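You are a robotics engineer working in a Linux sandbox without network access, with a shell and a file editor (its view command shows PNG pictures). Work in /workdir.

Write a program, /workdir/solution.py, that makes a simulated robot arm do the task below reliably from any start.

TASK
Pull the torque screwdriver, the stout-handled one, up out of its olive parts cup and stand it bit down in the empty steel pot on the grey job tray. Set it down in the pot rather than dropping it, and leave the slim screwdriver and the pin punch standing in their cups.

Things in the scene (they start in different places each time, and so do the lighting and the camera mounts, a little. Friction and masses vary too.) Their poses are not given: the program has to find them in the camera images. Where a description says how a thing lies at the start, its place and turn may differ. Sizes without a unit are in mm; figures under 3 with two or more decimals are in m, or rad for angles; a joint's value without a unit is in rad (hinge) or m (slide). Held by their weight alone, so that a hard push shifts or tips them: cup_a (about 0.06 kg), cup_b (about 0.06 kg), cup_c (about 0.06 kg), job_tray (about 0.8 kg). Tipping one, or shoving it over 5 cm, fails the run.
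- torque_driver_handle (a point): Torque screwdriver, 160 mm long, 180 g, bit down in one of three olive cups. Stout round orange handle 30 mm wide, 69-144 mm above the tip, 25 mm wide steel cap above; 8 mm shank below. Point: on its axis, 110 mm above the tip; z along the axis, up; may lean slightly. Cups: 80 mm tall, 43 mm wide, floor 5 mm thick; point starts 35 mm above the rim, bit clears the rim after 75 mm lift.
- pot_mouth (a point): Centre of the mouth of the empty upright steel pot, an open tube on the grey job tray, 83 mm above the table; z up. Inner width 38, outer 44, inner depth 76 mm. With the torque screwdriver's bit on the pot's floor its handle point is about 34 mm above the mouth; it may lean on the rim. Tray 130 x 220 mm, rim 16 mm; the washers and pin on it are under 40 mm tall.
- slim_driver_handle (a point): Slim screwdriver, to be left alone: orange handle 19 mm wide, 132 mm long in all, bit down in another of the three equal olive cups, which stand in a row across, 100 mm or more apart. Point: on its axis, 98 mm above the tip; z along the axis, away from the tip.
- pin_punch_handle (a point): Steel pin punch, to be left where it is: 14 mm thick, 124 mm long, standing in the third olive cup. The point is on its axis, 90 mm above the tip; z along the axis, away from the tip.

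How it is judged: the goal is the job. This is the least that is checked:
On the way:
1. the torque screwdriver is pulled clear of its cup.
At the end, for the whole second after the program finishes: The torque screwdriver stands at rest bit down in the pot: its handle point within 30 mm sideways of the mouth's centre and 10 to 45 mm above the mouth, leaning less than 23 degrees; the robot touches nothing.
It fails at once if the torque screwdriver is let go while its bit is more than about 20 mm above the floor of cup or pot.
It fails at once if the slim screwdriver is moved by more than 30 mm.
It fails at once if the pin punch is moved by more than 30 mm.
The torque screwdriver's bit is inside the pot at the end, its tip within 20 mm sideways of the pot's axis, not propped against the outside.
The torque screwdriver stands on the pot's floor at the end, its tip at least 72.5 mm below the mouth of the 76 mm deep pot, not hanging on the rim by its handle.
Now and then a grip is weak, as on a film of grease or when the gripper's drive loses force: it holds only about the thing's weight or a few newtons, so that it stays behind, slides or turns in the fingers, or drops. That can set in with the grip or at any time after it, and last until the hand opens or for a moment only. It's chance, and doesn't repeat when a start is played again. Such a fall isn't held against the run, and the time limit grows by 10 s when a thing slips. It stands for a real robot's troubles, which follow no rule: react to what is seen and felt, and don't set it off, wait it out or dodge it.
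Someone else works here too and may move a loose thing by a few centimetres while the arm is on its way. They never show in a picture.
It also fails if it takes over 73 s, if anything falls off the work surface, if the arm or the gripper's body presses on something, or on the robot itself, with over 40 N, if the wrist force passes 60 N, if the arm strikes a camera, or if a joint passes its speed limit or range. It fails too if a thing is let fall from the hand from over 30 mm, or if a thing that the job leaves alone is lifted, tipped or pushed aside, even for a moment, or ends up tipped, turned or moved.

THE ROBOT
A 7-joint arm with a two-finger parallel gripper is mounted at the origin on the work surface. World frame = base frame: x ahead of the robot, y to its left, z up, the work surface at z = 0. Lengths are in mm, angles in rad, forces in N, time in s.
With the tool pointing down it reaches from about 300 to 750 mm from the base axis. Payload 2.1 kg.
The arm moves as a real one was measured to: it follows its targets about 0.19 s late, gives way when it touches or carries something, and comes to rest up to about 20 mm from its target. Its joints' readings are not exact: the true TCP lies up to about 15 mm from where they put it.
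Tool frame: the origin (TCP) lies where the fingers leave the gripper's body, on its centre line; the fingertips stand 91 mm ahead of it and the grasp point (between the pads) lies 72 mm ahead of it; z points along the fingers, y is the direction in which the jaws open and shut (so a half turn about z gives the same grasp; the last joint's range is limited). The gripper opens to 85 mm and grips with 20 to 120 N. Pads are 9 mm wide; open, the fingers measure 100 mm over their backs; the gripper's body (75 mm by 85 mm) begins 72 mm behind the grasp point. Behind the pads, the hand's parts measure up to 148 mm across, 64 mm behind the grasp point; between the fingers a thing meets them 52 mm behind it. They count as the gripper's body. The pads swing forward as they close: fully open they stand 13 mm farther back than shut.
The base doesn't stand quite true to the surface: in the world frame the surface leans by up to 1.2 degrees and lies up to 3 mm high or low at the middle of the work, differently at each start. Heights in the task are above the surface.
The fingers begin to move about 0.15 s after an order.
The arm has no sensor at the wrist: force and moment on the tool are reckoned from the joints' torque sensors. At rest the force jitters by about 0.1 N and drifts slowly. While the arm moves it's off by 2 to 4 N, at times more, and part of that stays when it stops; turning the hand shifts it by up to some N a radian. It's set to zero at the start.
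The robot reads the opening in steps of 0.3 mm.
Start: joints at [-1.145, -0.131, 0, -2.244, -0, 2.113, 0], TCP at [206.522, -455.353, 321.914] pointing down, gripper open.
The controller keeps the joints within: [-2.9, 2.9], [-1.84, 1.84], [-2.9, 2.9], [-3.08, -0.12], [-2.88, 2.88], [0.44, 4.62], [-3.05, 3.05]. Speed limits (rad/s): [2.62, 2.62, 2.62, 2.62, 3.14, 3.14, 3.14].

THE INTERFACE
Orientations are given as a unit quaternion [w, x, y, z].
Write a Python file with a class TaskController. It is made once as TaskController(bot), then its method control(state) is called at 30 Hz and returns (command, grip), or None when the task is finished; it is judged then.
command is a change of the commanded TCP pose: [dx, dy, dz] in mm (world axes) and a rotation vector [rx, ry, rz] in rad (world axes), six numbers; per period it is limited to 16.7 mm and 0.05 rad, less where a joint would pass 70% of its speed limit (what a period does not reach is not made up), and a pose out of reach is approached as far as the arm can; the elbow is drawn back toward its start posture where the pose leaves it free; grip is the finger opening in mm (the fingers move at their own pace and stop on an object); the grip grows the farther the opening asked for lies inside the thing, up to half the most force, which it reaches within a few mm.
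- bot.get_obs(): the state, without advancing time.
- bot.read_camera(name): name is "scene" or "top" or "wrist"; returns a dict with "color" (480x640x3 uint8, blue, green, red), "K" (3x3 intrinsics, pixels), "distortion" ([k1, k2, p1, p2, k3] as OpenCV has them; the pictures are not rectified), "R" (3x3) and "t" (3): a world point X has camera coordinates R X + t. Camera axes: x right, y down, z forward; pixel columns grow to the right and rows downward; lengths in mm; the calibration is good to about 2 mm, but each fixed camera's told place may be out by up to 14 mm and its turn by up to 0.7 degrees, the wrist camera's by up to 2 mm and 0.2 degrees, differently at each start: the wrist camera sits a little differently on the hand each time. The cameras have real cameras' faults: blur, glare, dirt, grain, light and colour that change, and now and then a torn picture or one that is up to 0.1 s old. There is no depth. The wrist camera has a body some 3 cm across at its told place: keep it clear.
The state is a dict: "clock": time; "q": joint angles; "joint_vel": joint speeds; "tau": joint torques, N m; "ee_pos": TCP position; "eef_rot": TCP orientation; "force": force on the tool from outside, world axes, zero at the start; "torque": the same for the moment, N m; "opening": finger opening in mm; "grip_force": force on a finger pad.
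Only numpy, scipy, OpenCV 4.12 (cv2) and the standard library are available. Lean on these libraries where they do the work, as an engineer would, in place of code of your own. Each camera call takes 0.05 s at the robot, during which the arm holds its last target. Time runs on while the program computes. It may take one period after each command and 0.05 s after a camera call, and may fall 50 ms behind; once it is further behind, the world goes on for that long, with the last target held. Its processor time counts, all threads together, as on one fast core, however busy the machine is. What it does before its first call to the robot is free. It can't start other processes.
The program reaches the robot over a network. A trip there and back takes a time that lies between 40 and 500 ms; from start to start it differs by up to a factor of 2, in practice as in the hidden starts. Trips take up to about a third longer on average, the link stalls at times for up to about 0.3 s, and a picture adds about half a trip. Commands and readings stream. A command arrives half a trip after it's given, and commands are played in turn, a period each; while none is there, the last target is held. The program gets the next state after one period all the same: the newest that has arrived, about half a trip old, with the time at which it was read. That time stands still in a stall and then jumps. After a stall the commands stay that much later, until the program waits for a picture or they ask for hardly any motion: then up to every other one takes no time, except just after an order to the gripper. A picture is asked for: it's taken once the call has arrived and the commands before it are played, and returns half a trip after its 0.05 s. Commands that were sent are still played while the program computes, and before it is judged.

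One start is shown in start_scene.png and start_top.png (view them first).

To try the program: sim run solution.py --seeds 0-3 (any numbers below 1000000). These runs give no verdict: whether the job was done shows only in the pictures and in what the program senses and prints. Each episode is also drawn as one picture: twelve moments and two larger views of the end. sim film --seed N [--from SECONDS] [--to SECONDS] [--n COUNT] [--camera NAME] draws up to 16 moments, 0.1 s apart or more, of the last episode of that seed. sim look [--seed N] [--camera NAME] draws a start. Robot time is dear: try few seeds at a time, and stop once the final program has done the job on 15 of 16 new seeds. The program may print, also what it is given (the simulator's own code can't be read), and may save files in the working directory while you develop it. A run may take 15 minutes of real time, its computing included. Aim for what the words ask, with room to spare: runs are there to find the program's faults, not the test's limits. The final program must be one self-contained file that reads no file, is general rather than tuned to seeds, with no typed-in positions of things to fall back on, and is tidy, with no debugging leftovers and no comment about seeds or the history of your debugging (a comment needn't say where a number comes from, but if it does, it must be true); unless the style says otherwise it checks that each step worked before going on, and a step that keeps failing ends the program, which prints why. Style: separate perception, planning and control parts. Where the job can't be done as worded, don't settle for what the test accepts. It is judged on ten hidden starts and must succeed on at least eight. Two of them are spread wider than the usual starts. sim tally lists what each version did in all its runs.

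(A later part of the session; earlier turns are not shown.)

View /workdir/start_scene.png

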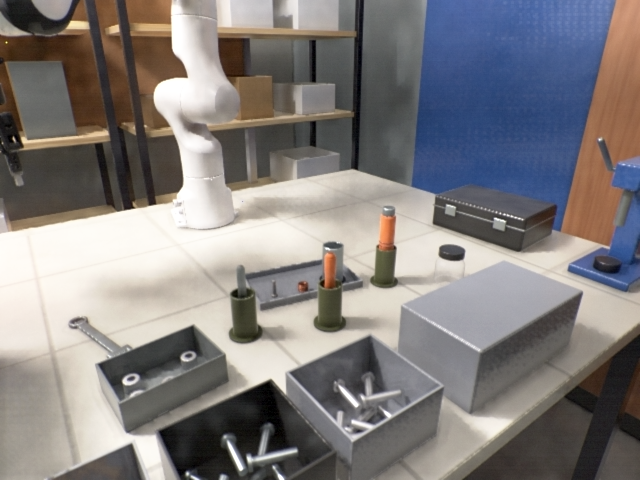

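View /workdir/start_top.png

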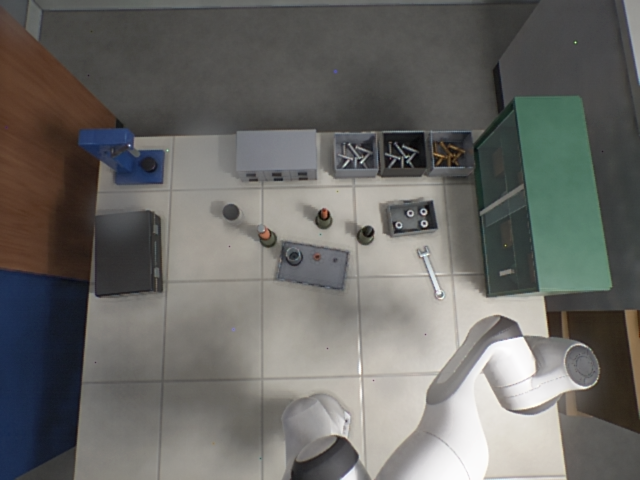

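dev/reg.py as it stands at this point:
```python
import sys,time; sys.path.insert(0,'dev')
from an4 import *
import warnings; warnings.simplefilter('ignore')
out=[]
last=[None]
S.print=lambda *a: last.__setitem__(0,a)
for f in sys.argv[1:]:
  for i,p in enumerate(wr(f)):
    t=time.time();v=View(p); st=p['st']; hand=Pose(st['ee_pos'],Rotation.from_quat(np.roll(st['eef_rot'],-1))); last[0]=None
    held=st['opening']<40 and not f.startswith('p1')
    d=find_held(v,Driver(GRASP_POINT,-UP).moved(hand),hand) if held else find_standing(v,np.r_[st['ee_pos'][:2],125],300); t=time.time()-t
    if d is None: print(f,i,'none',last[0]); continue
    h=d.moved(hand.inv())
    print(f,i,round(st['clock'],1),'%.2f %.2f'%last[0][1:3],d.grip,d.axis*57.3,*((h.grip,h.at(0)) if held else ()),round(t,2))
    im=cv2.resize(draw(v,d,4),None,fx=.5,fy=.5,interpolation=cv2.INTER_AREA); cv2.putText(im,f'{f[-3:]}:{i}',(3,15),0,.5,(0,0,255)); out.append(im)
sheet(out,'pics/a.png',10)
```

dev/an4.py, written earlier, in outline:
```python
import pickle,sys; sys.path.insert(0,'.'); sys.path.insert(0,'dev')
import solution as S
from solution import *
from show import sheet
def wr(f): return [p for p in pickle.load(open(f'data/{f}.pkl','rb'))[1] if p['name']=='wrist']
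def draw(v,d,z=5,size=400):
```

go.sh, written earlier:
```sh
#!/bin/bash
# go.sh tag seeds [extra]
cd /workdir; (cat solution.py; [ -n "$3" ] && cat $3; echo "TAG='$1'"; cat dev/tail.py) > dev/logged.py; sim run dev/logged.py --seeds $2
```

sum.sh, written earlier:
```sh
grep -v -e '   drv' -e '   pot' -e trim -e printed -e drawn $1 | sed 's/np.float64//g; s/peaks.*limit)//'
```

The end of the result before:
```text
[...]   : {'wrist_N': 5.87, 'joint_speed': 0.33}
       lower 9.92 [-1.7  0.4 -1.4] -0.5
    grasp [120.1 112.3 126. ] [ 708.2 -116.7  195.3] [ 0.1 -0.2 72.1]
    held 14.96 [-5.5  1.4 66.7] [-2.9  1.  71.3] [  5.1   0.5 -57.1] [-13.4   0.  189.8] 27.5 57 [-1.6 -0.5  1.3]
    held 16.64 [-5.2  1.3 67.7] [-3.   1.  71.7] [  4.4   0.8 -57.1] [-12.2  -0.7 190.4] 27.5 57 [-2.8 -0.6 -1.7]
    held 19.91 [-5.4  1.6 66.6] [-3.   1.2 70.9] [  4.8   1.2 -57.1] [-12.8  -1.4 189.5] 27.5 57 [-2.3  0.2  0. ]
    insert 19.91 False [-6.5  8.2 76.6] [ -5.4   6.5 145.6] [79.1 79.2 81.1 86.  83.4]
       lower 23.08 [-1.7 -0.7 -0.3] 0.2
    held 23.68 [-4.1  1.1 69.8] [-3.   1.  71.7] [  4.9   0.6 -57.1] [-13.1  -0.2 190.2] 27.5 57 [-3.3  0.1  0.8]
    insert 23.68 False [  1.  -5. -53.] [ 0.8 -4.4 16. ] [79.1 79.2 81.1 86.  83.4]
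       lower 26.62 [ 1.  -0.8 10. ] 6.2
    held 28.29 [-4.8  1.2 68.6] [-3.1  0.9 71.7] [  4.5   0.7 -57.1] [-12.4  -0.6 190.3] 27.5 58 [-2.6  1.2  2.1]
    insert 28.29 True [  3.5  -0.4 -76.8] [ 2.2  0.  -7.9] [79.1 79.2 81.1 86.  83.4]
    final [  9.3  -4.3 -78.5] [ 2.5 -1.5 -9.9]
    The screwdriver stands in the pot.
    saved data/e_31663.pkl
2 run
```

```bash
cd /workdir; cat > dev/mk.py <<'E'
import sys
# loosen the fingers for ticks [a,b) after the n-th entry of a method
m,n,a,b=sys.argv[1:5]
print(f'''
_t=[None,0]; _o={m}
def _w(self,*x,**k):
    _t[1]+=1
    if _t[1]=={n}: _t[0]=0
    return _o(self,*x,**k)
{m}=_w
_c=Arm.command
def _cm(self,step):
    c,g=_c(self,step)
    if _t[0] is not None:
        _t[0]+=1
        if {a}<=_t[0]<{b} and g<20: g=32
    return c,g
Arm.command=_cm
''')
E
python3 dev/mk.py Job.pull_out 1 1 10 > dev/s1.py; python3 dev/mk.py Job.pull_out 1 1 24 > dev/s2.py; python3 dev/mk.py Arm.lower 2 25 50 > dev/s3.py; python3 dev/mk.py Job.carry 1 28 45 > dev/s4.py
i=19; for k in 1 2 3 4; do dev/go.sh s$k $i dev/s$k.py > log_s$k.txt; sh dev/sum.sh log_s$k.txt; grep drawn log_s$k.txt; i=$((i+1)); done
```

```text
seed 19: ran (48.61 s, 2.02 s of it while the program computed)
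  : {'wrist_N': 9.12, 'joint_speed': 0.31}
       lower 10.36 [-1.8 -1.3 -0.7] 0.4
    grasp [122.1 129.7 130.6] [655.8 -10.7 201.9] [-0.7  0.5 72.9]
    held 13.98 [-2.  -0.  71.2] [-1.5 -0.1 72.2] [ -0.2   0.8 -57.3] [ -1.   -1.8 191.2] 28.0 59 [0.7 0.6 0.1]
    held 16.01 [ -1.1   0.5 104.9] [ -1.4   0.6 104.2] [ -0.1  -0.6 -57.3] [ -1.3   1.7 223.2] 25.9 60 [-0.6  0.6 -3.9]
       lower 18.11 [-0.3  1.5  2.9] 5.2
    Going back for the screwdriver: it slid in the fingers
    final [ 192.2 -102.   -74.1] [184.9 -99.3  -5.6]
       lower 25.93 [-2.5 -0.3 -0.5] 1.1
    grasp [127.  130.3 131.3] [641.7  -6.  203.9] [ 0.4  0.2 74. ]
    held 29.17 [ 0.1  0.1 74.1] [ 0.3  0.  74.3] [  0.    0.6 -57.3] [  0.2  -1.2 193.3] 28.0 59 [-0.5  0.5 -0.5]
    held 31.05 [-0.1 -0.  74.2] [ 0.2 -0.1 74.8] [  0.8   0.8 -57.3] [ -1.5  -1.8 193.8] 28.0 59 [ 0.1 -0.6 -3.7]
    held 34.36 [-0.1 -0.  74.2] [ 0.2 -0.  74.7] [  0.6   0.7 -57.3] [ -1.1  -1.4 193.7] 28.0 59 [ 0.3  1.7 -3.1]
    insert 34.36 False [-2.4 -6.9 74.7] [ -2.   -5.3 143.7] [81.2 81.9 86.7 89. ]
       lower 37.58 [-0.3  0.3 -1.2] 0.8
    held 38.22 [-0.3  0.1 74.2] [ 0.1 -0.  74.9] [  0.9   0.6 -57.3] [ -1.8  -1.3 193.9] 28.0 59 [-0.   0.3 -2.2]
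    insert 38.22 False [  1.1   1.1 -53.4] [ 1.4 -0.1 15.6] [81.2 81.9 86.7 89. ]
       lower 41.32 [ 0.8 -0.   9.3] 5.3
    held 43.0 [-0.4 -0.1 73.8] [ 0.1 -0.1 74.7] [  0.8   0.7 -57.3] [ -1.6  -1.6 193.7] 28.0 59 [-0.9  0.4 -0.3]
    insert 43.0 True [  2.5   1.7 -77.4] [ 2.1  0.2 -8.4] [81.2 81.9 86.7 89. ]
    final [  3.2   0.8 -77.5] [ 1.4 -2.9 -8.6]
    The screwdriver stands in the pot.
    saved data/s1_28093.pkl
1 run
seed 19 drawn, picture: /workdir/pics/film_28_19.png
seed 20: ran (50.69 s, 1.93 s of it while the program computed)
  : {'wrist_N': 5.58, 'joint_speed': 0.2}
       lower 13.23 [-1.4 -0.1 -1.8] 1.1
    grasp [122.5 126.9 131.2] [ 556.4 -124.8  201.8] [-0.8 -0.7 72.6]
    held 16.8 [-1.6 -0.5 71.5] [-1.2 -0.5 72.1] [ -1.2   0.1 -57.3] [  1.2  -0.8 191. ] 28.0 59 [-2.5 -1.6 -0.8]
    Going back for the screwdriver: it slipped out of the fingers
    final [ 110.1 -238.4  -76.8] [ 108.6 -236.5   -7.8]
       lower 26.73 [-1.8 -0.5 -1.1] 3.1
    grasp [127.9 122.7 126.7] [ 556.3 -123.1  200.7] [ 0.   0.5 74.3]
    held 30.43 [-1.9 -0.5 70.5] [-1.1 -0.6 72. ] [ -1.1   0.  -57.3] [  1.2  -0.7 191. ] 28.0 60 [-2.3 -2.   2. ]
    held 32.33 [-1.8 -0.5 70.4] [-1.2 -0.6 71.4] [ -1.6   0.3 -57.3] [  2.   -1.2 190.3] 28.0 59 [-2.4 -2.4 -2.4]
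    held 35.97 [-2.  -0.4 70.2] [-1.4 -0.5 71.3] [ -1.6  -0.1 -57.3] [  1.9  -0.4 190.2] 28.0 59 [-1.4 -4.7 -1.4]
    insert 35.97 False [-3.  -3.  74.5] [ -2.3  -2.7 143.5] [81.6 83.4 89.3]
       lower 39.22 [-2.3 -1.7 -0.1] 0.6
    held 39.92 [-1.  -0.6 72.7] [-1.3 -0.5 72.1] [ -1.4   0.1 -57.3] [  1.6  -0.7 191.1] 28.0 59 [-3.8 -2.2 -1.3]
    insert 39.92 False [ -0.1  -3.4 -52.8] [ 0.1 -4.  16.2] [81.6 83.4 89.3]
       lower 43.23 [ 0.6 -0.3  6.5] 3.4
    held 45.02 [-1.5 -0.5 71.1] [-1.3 -0.5 71.4] [ -1.7   0.1 -57.3] [  2.2  -0.8 190.3] 28.0 59 [-3.7 -2.   3.4]
    insert 45.02 True [  2.    0.2 -79.8] [  1.5  -0.5 -10.8] [81.6 83.4 89.3]
    final [  2.1   0.2 -79.1] [  2.8  -2.3 -10.1]
    The screwdriver stands in the pot.
    saved data/s2_32173.pkl
1 run
seed 20 drawn, picture: /workdir/pics/film_29_20.png
seed 21: ran (35.52 s, 1.55 s of it while the program computed)
  : {'wrist_N': 3.72, 'joint_speed': 0.32}
       lower 13.61 [ 0.1  0.1 -2.8] -0.2
    grasp [129.3 116.1 122.8] [664.4 102.2 196.3] [ 0.7 -0.1 73.2]
    held 16.95 [ 0.9 -0.8 73.2] [ 0.8 -0.8 73.1] [ -1.3  -0.9 -57.3] [  3.6   1.  192. ] 28.2 59 [-0.1  0.8  0.2]
    held 18.7 [ 0.9 -1.  73. ] [ 0.9 -1.  72.9] [ -1.7  -0.4 -57.3] [  4.5  -0.  191.9] 28.2 59 [ 0.5 -0.3 -2.2]
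    held 22.14 [ 1.6 -0.9 73.9] [ 1.  -0.8 72.7] [ -1.3  -0.2 -57.3] [  3.6  -0.5 191.7] 28.2 59 [ 0.7  1.  -1.1]
    insert 22.14 False [-2.6 -7.9 81.2] [ -1.9  -6.1 150.2] [88.5 88.2 82.7]
       lower 25.32 [-0.4  1.5  3.1] 3.5
    held 25.99 [-5.500e+00  1.000e-01  1.016e+02] [  4.   -1.5 123.4] [ -5.8  -2.5 -56.9] [ 16.1   3.6 241.7] 22.2 55 [-0.3  0.3  2. ]
    insert 25.99 False [ 13.7   2.2 -99.1] [  8.    3.2 -30.3] [88.5 88.2 82.7]
       lower 29.46 [-0.8 -0.4  0.1] 2.3
    held 30.12 [ -4.6  -0.3 106.4] [  1.5  -1.4 120.6] [ -4.2  -3.5 -57. ] [ 10.2   5.9 239. ] 22.2 54 [ 0.6 -0.2 -0.9]
    insert 30.12 False [ -4.1  -2.6 -83.7] [ -1.8  -1.1 -14.8] [88.5 88.2 82.7]
    final [ 22.8  -3.9 -80.4] [  6.8  -0.5 -13.3]
    The screwdriver stands in the pot.
    saved data/s3_31386.pkl
1 run
seed 21 drawn, picture: /workdir/pics/film_30_21.png
seed 22: ran (67.55 s, 1.52 s of it while the program computed)
  : {'wrist_N': 4.04, 'joint_speed': 0.47}
       lower 12.1 [-1.4 -0.4 -1.3] 0.0
    grasp [123.8 114.5 119.1] [676.4 252.3 190.8] [ 0.5 -0.1 71.6]
    held 17.12 [-0.  -0.7 72. ] [ 0.2 -0.8 72.4] [ -2.4  -0.8 -57.2] [  5.3   1.  191.3] 26.1 55 [-0.  -1.1  1.4]
    held 18.96 [-0.4 -0.4 71.6] [ 0.1 -0.5 72.5] [ -2.3  -1.4 -57.2] [  4.9   2.4 191.3] 26.1 55 [ 1.2 -0.2 -2.6]
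    Going back for the screwdriver: it slipped out of the fingers
    final [ 79.8 -40.5 -11.4] [ 57.  -36.5  53.6]
    Going back for the screwdriver: it is not where it was seen
    final [ 89.1 -39.9 -28.3] [ 66.7 -36.3  36.9]
    Going back for the screwdriver: it is not where it was seen
    final [102.8 -42.  -52. ] [ 81.2 -38.1  13.4]
    Going back for the screwdriver: it is not where it was seen
    final [104.  -36.1 -58.7] [ 84.5 -32.6   7.4]
    Going back for the screwdriver: it is not where it was seen
    final [114.3 -34.4 -83.4] [ 96.1 -35.1 -16.9]
    Stopped: the screwdriver could not be stood in the pot in five attempts
    saved data/s4_26358.pkl
1 run
seed 22 drawn, picture: /workdir/pics/film_31_22.png
```

View /workdir/pics/film_31_22.png

View /workdir/pics/film_30_21.png

```bash
cd /workdir; grep -e drv -e Going log_s4.txt; grep -e drv log_s3.txt; python3 dev/reg.py s3_31386 s1_28093 s4_26358 >/dev/null
```

View /workdir/pics/a.png

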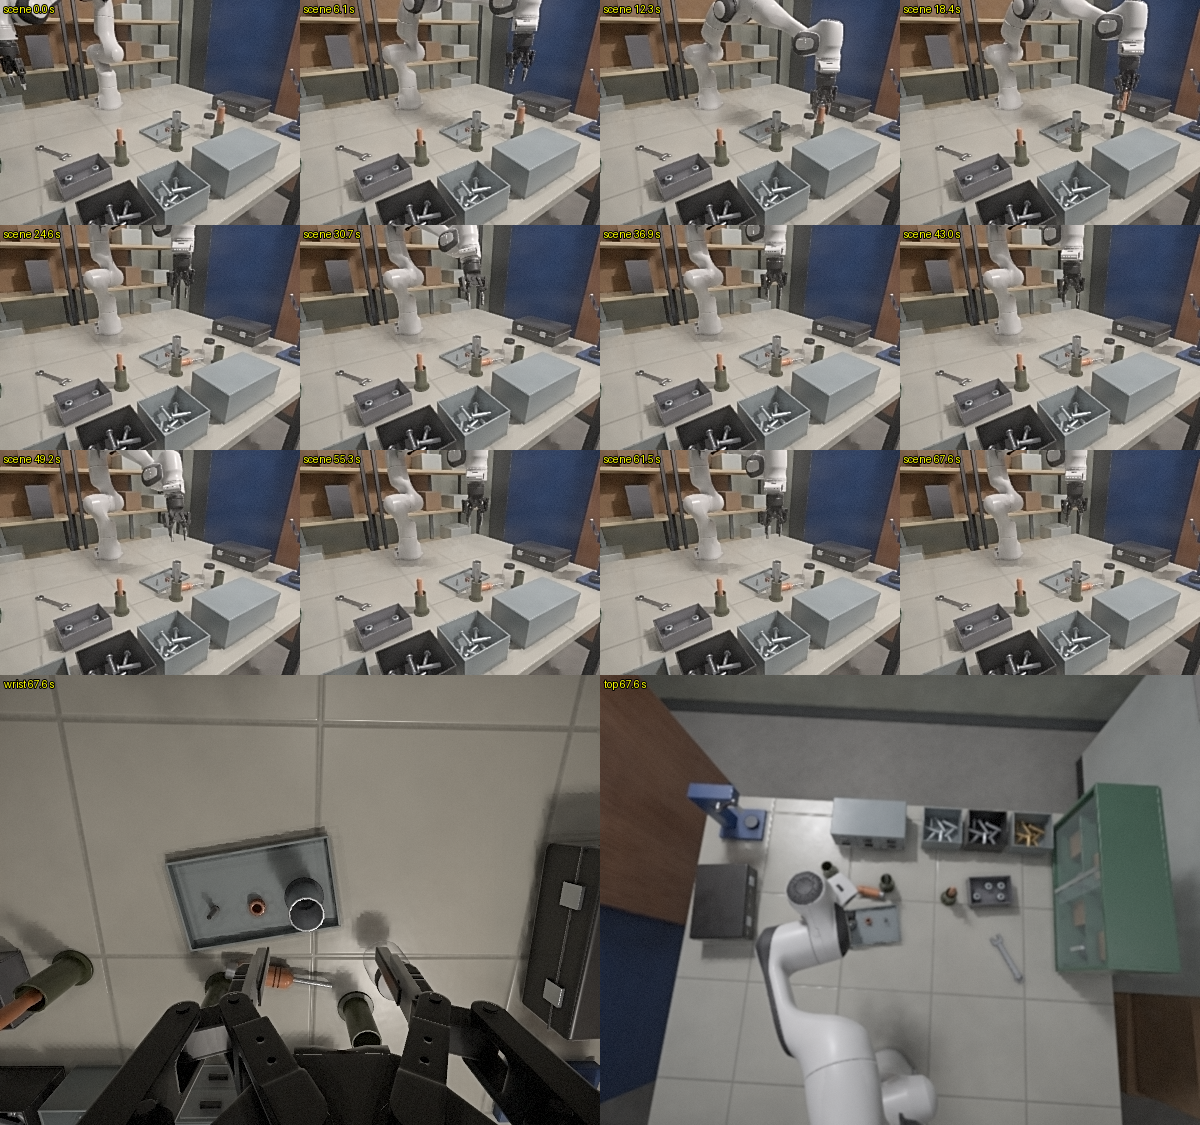

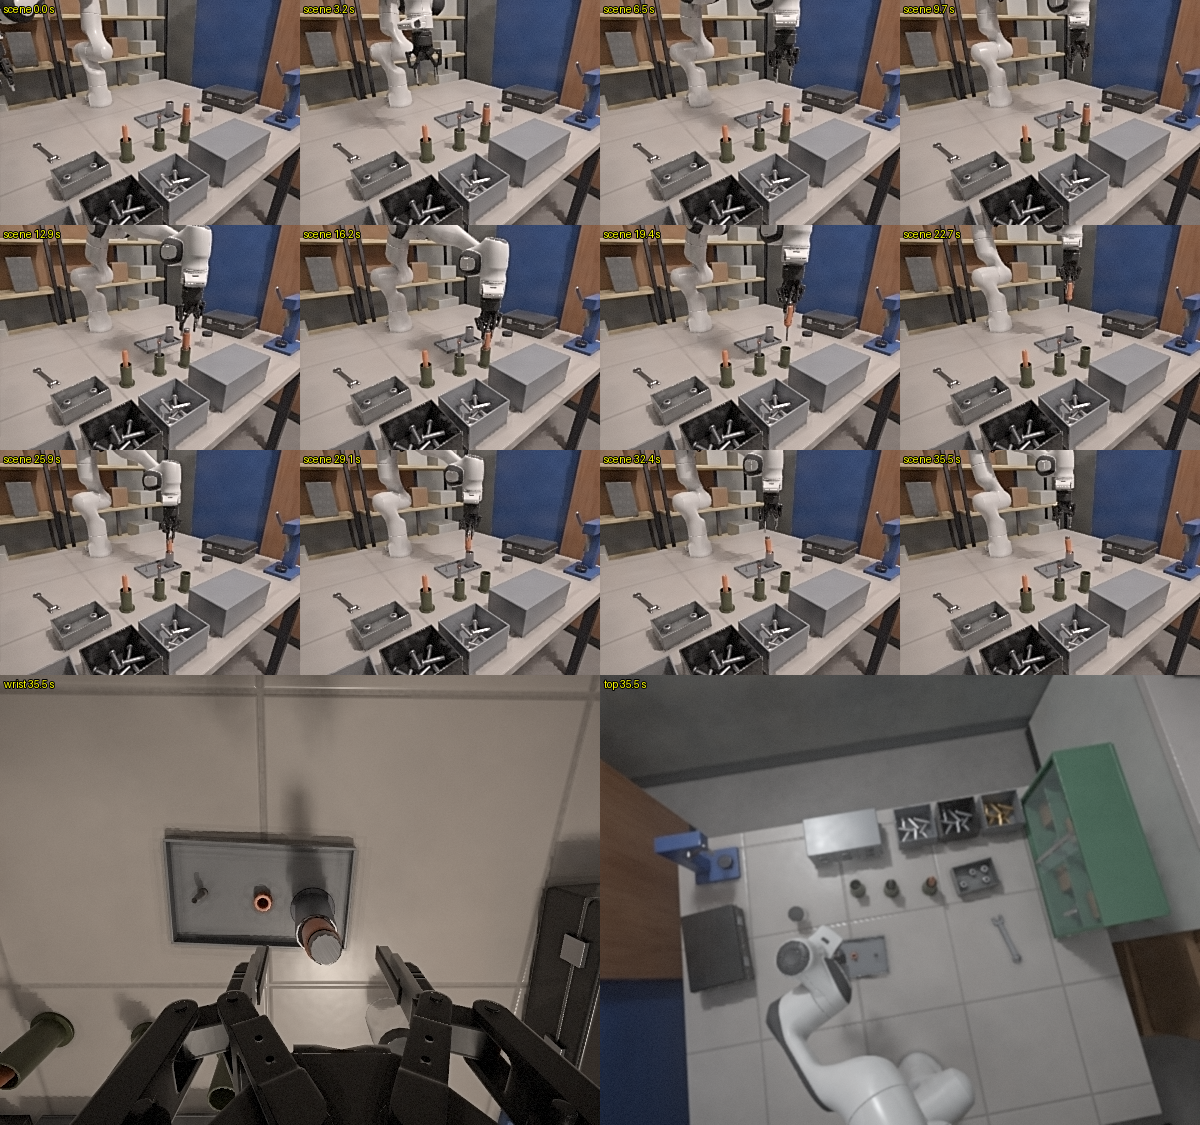

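```text
       drv 0.71 0.77 [685.3 248.8 109.1] [-2.7  1.1 57.2]
       drv 0.81 0.73 [681.1 249.8 114.5] [-3.2  1.2 57.2]
       drv 0.78 0.61 [681.3 250.8 119.1] [-5.2  1.6 57. ]
       drv 0.84 0.68 [681.6 252.1 119.5] [-6.   2.2 56.9]
       drv 0.84 0.67 [671.1 258.8 222.9] [-5.5  2.  57. ]
    Going back for the screwdriver: it slipped out of the fingers
       drv 0.65 0.55 [533.6 131.7 181. ] [-19.    3.4  54. ]
    Going back for the screwdriver: it is not where it was seen
       drv 0.64 0.56 [543.2 131.7 164.5] [-18.7   3.   54.1]
    Going back for the screwdriver: it is not where it was seen
       drv 0.62 0.54 [558.3 130.1 141.2] [-18.    3.3  54.3]
    Going back for the screwdriver: it is not where it was seen
       drv 0.61 0.51 [563.  135.3 135.7] [-16.2   2.9  54.9]
    Going back for the screwdriver: it is not where it was seen
       drv 0.63 0.51 [575.7 129.8 111.9] [-15.1  -0.6  55.3]
       drv 0.74 0.82 [667.5  97.9 113.3] [ 3.3  1.7 57.2]
       drv 0.78 0.83 [663.5  98.7 116.1] [ 2.5  1.8 57.2]
       drv 0.81 0.7 [662.5 100.3 122.8] [ 2.4  1.4 57.2]
       drv 0.85 0.79 [663.2 101.  123.5] [ 0.8  2.4 57.2]
       drv 0.87 0.8 [665.1 105.2 230.1] [ 0.3  2.1 57.3]
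       drv 0.88 0.75 [443.4 205.  283.4] [ 0.8  1.5 57.3]
       drv 0.68 0.65 [436.7 213.2 125.9] [-6.4  0.2 56.9]
       drv 0.82 0.71 [433.6 208.8 134.3] [ 0.7  0.7 57.3]
       drv 0.68 0.73 [433.5 212.3 119.6] [-13.3   2.8  55.7]
```

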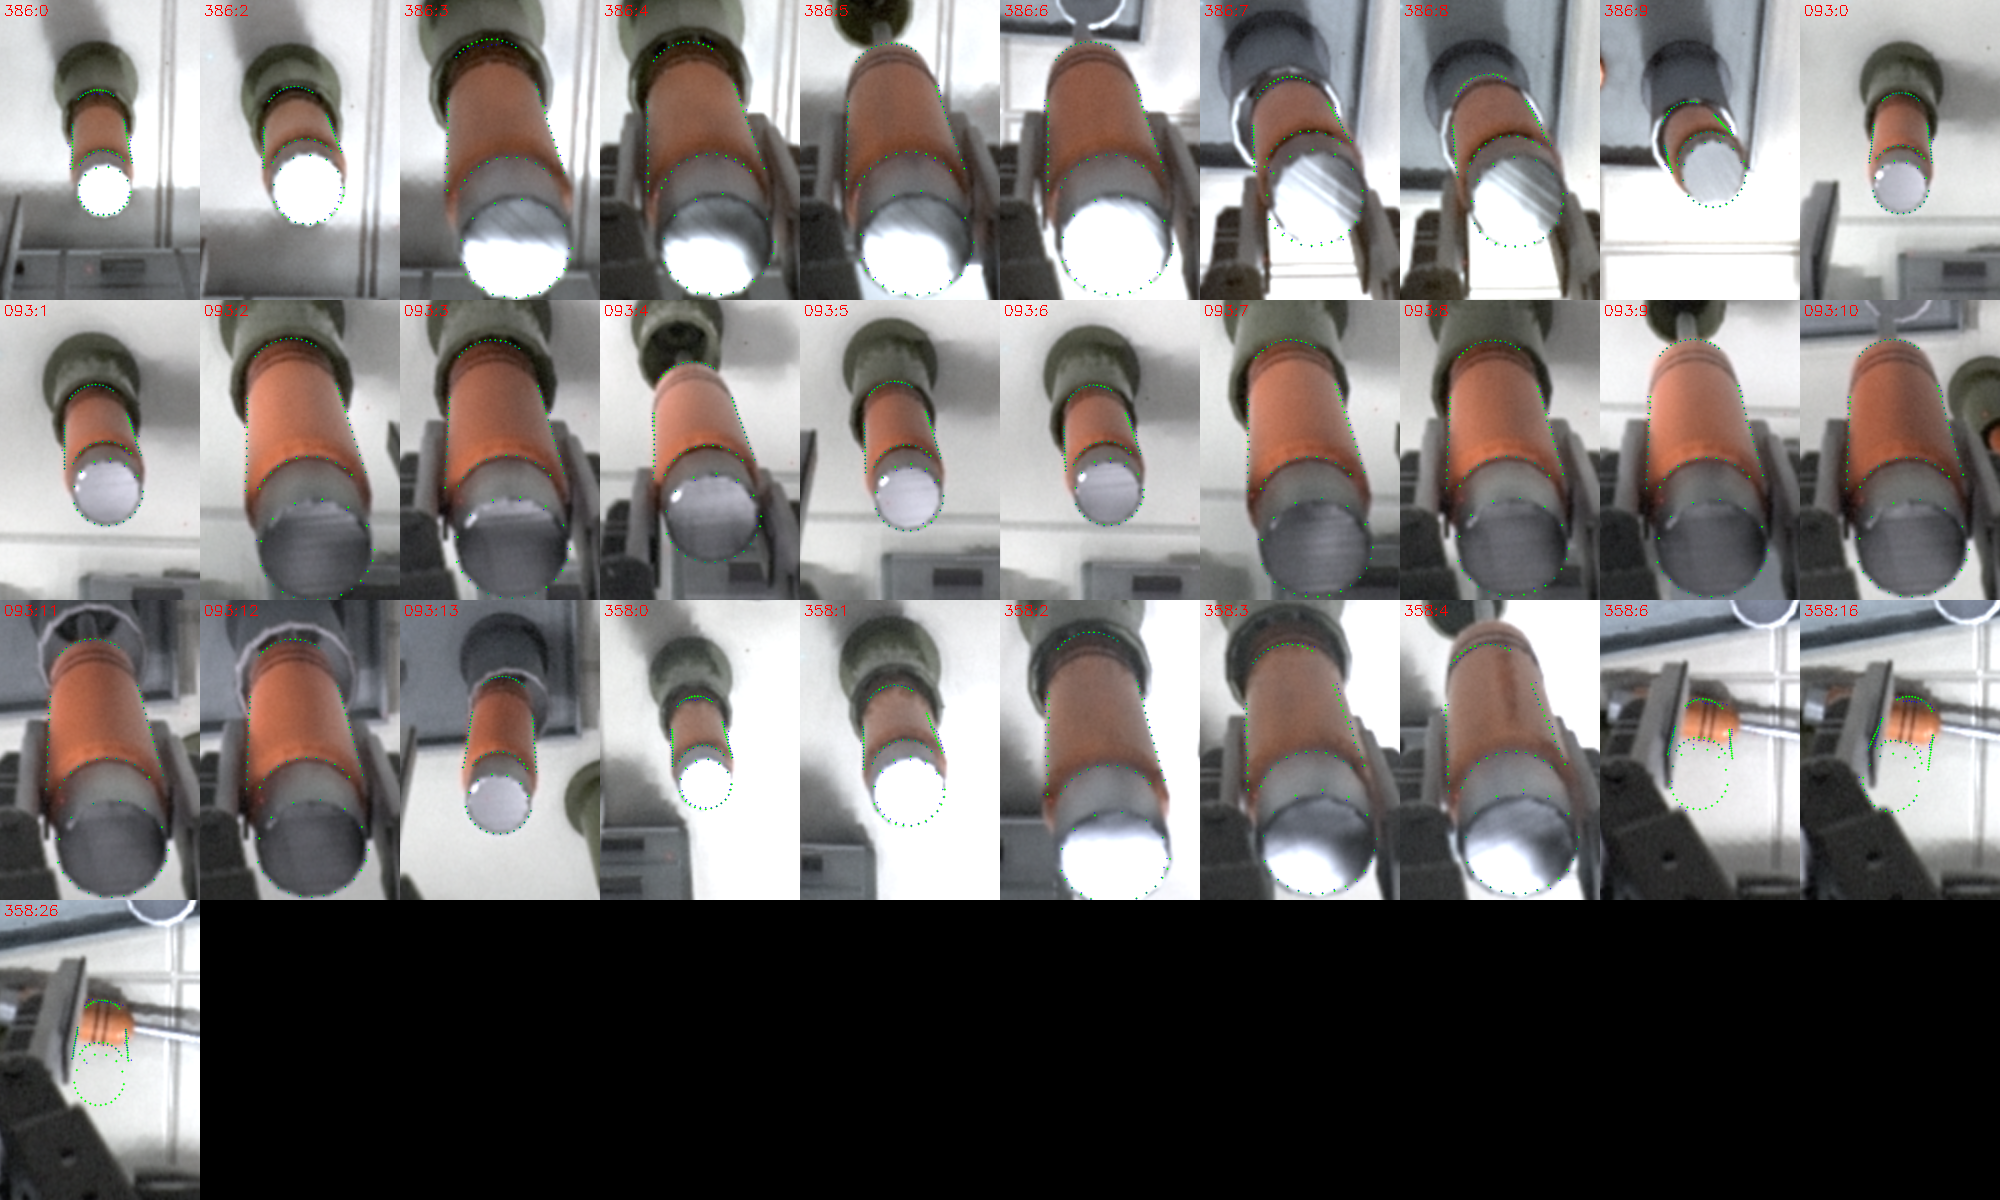

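```bash
cd /workdir; cat > dev/an12.py <<'E'
import sys; sys.path.insert(0,'dev')
from an4 import *
out=[]
for f,idx in (('s4_26358',[1,2,3,4]),('e_31663',[2,3,4,5,6]),('c_29162',[2,4,7]),('b_26848',[2,4,5])):
  for i in idx:
    v=View(wr(f)[i]); c=(335,275)
    im=cv2.getRectSubPix(v.bgr,(80,90),c); o=cv2.getRectSubPix(v.orange,(80,90),c); r=cv2.getRectSubPix(v.redness,(80,90),c)
    jet=lambda x:cv2.applyColorMap(x.clip(0,255).astype(np.uint8),cv2.COLORMAP_JET)
    out.append(cv2.resize(np.hstack([(im*1.3).clip(0,255).astype(np.uint8),jet((o+.05)*600),jet((r+5)*6)]),None,fx=2.7,fy=2.7))
sheet(out,'pics/a.png',3)
E
python3 dev/an12.py
```

View /workdir/pics/a.png

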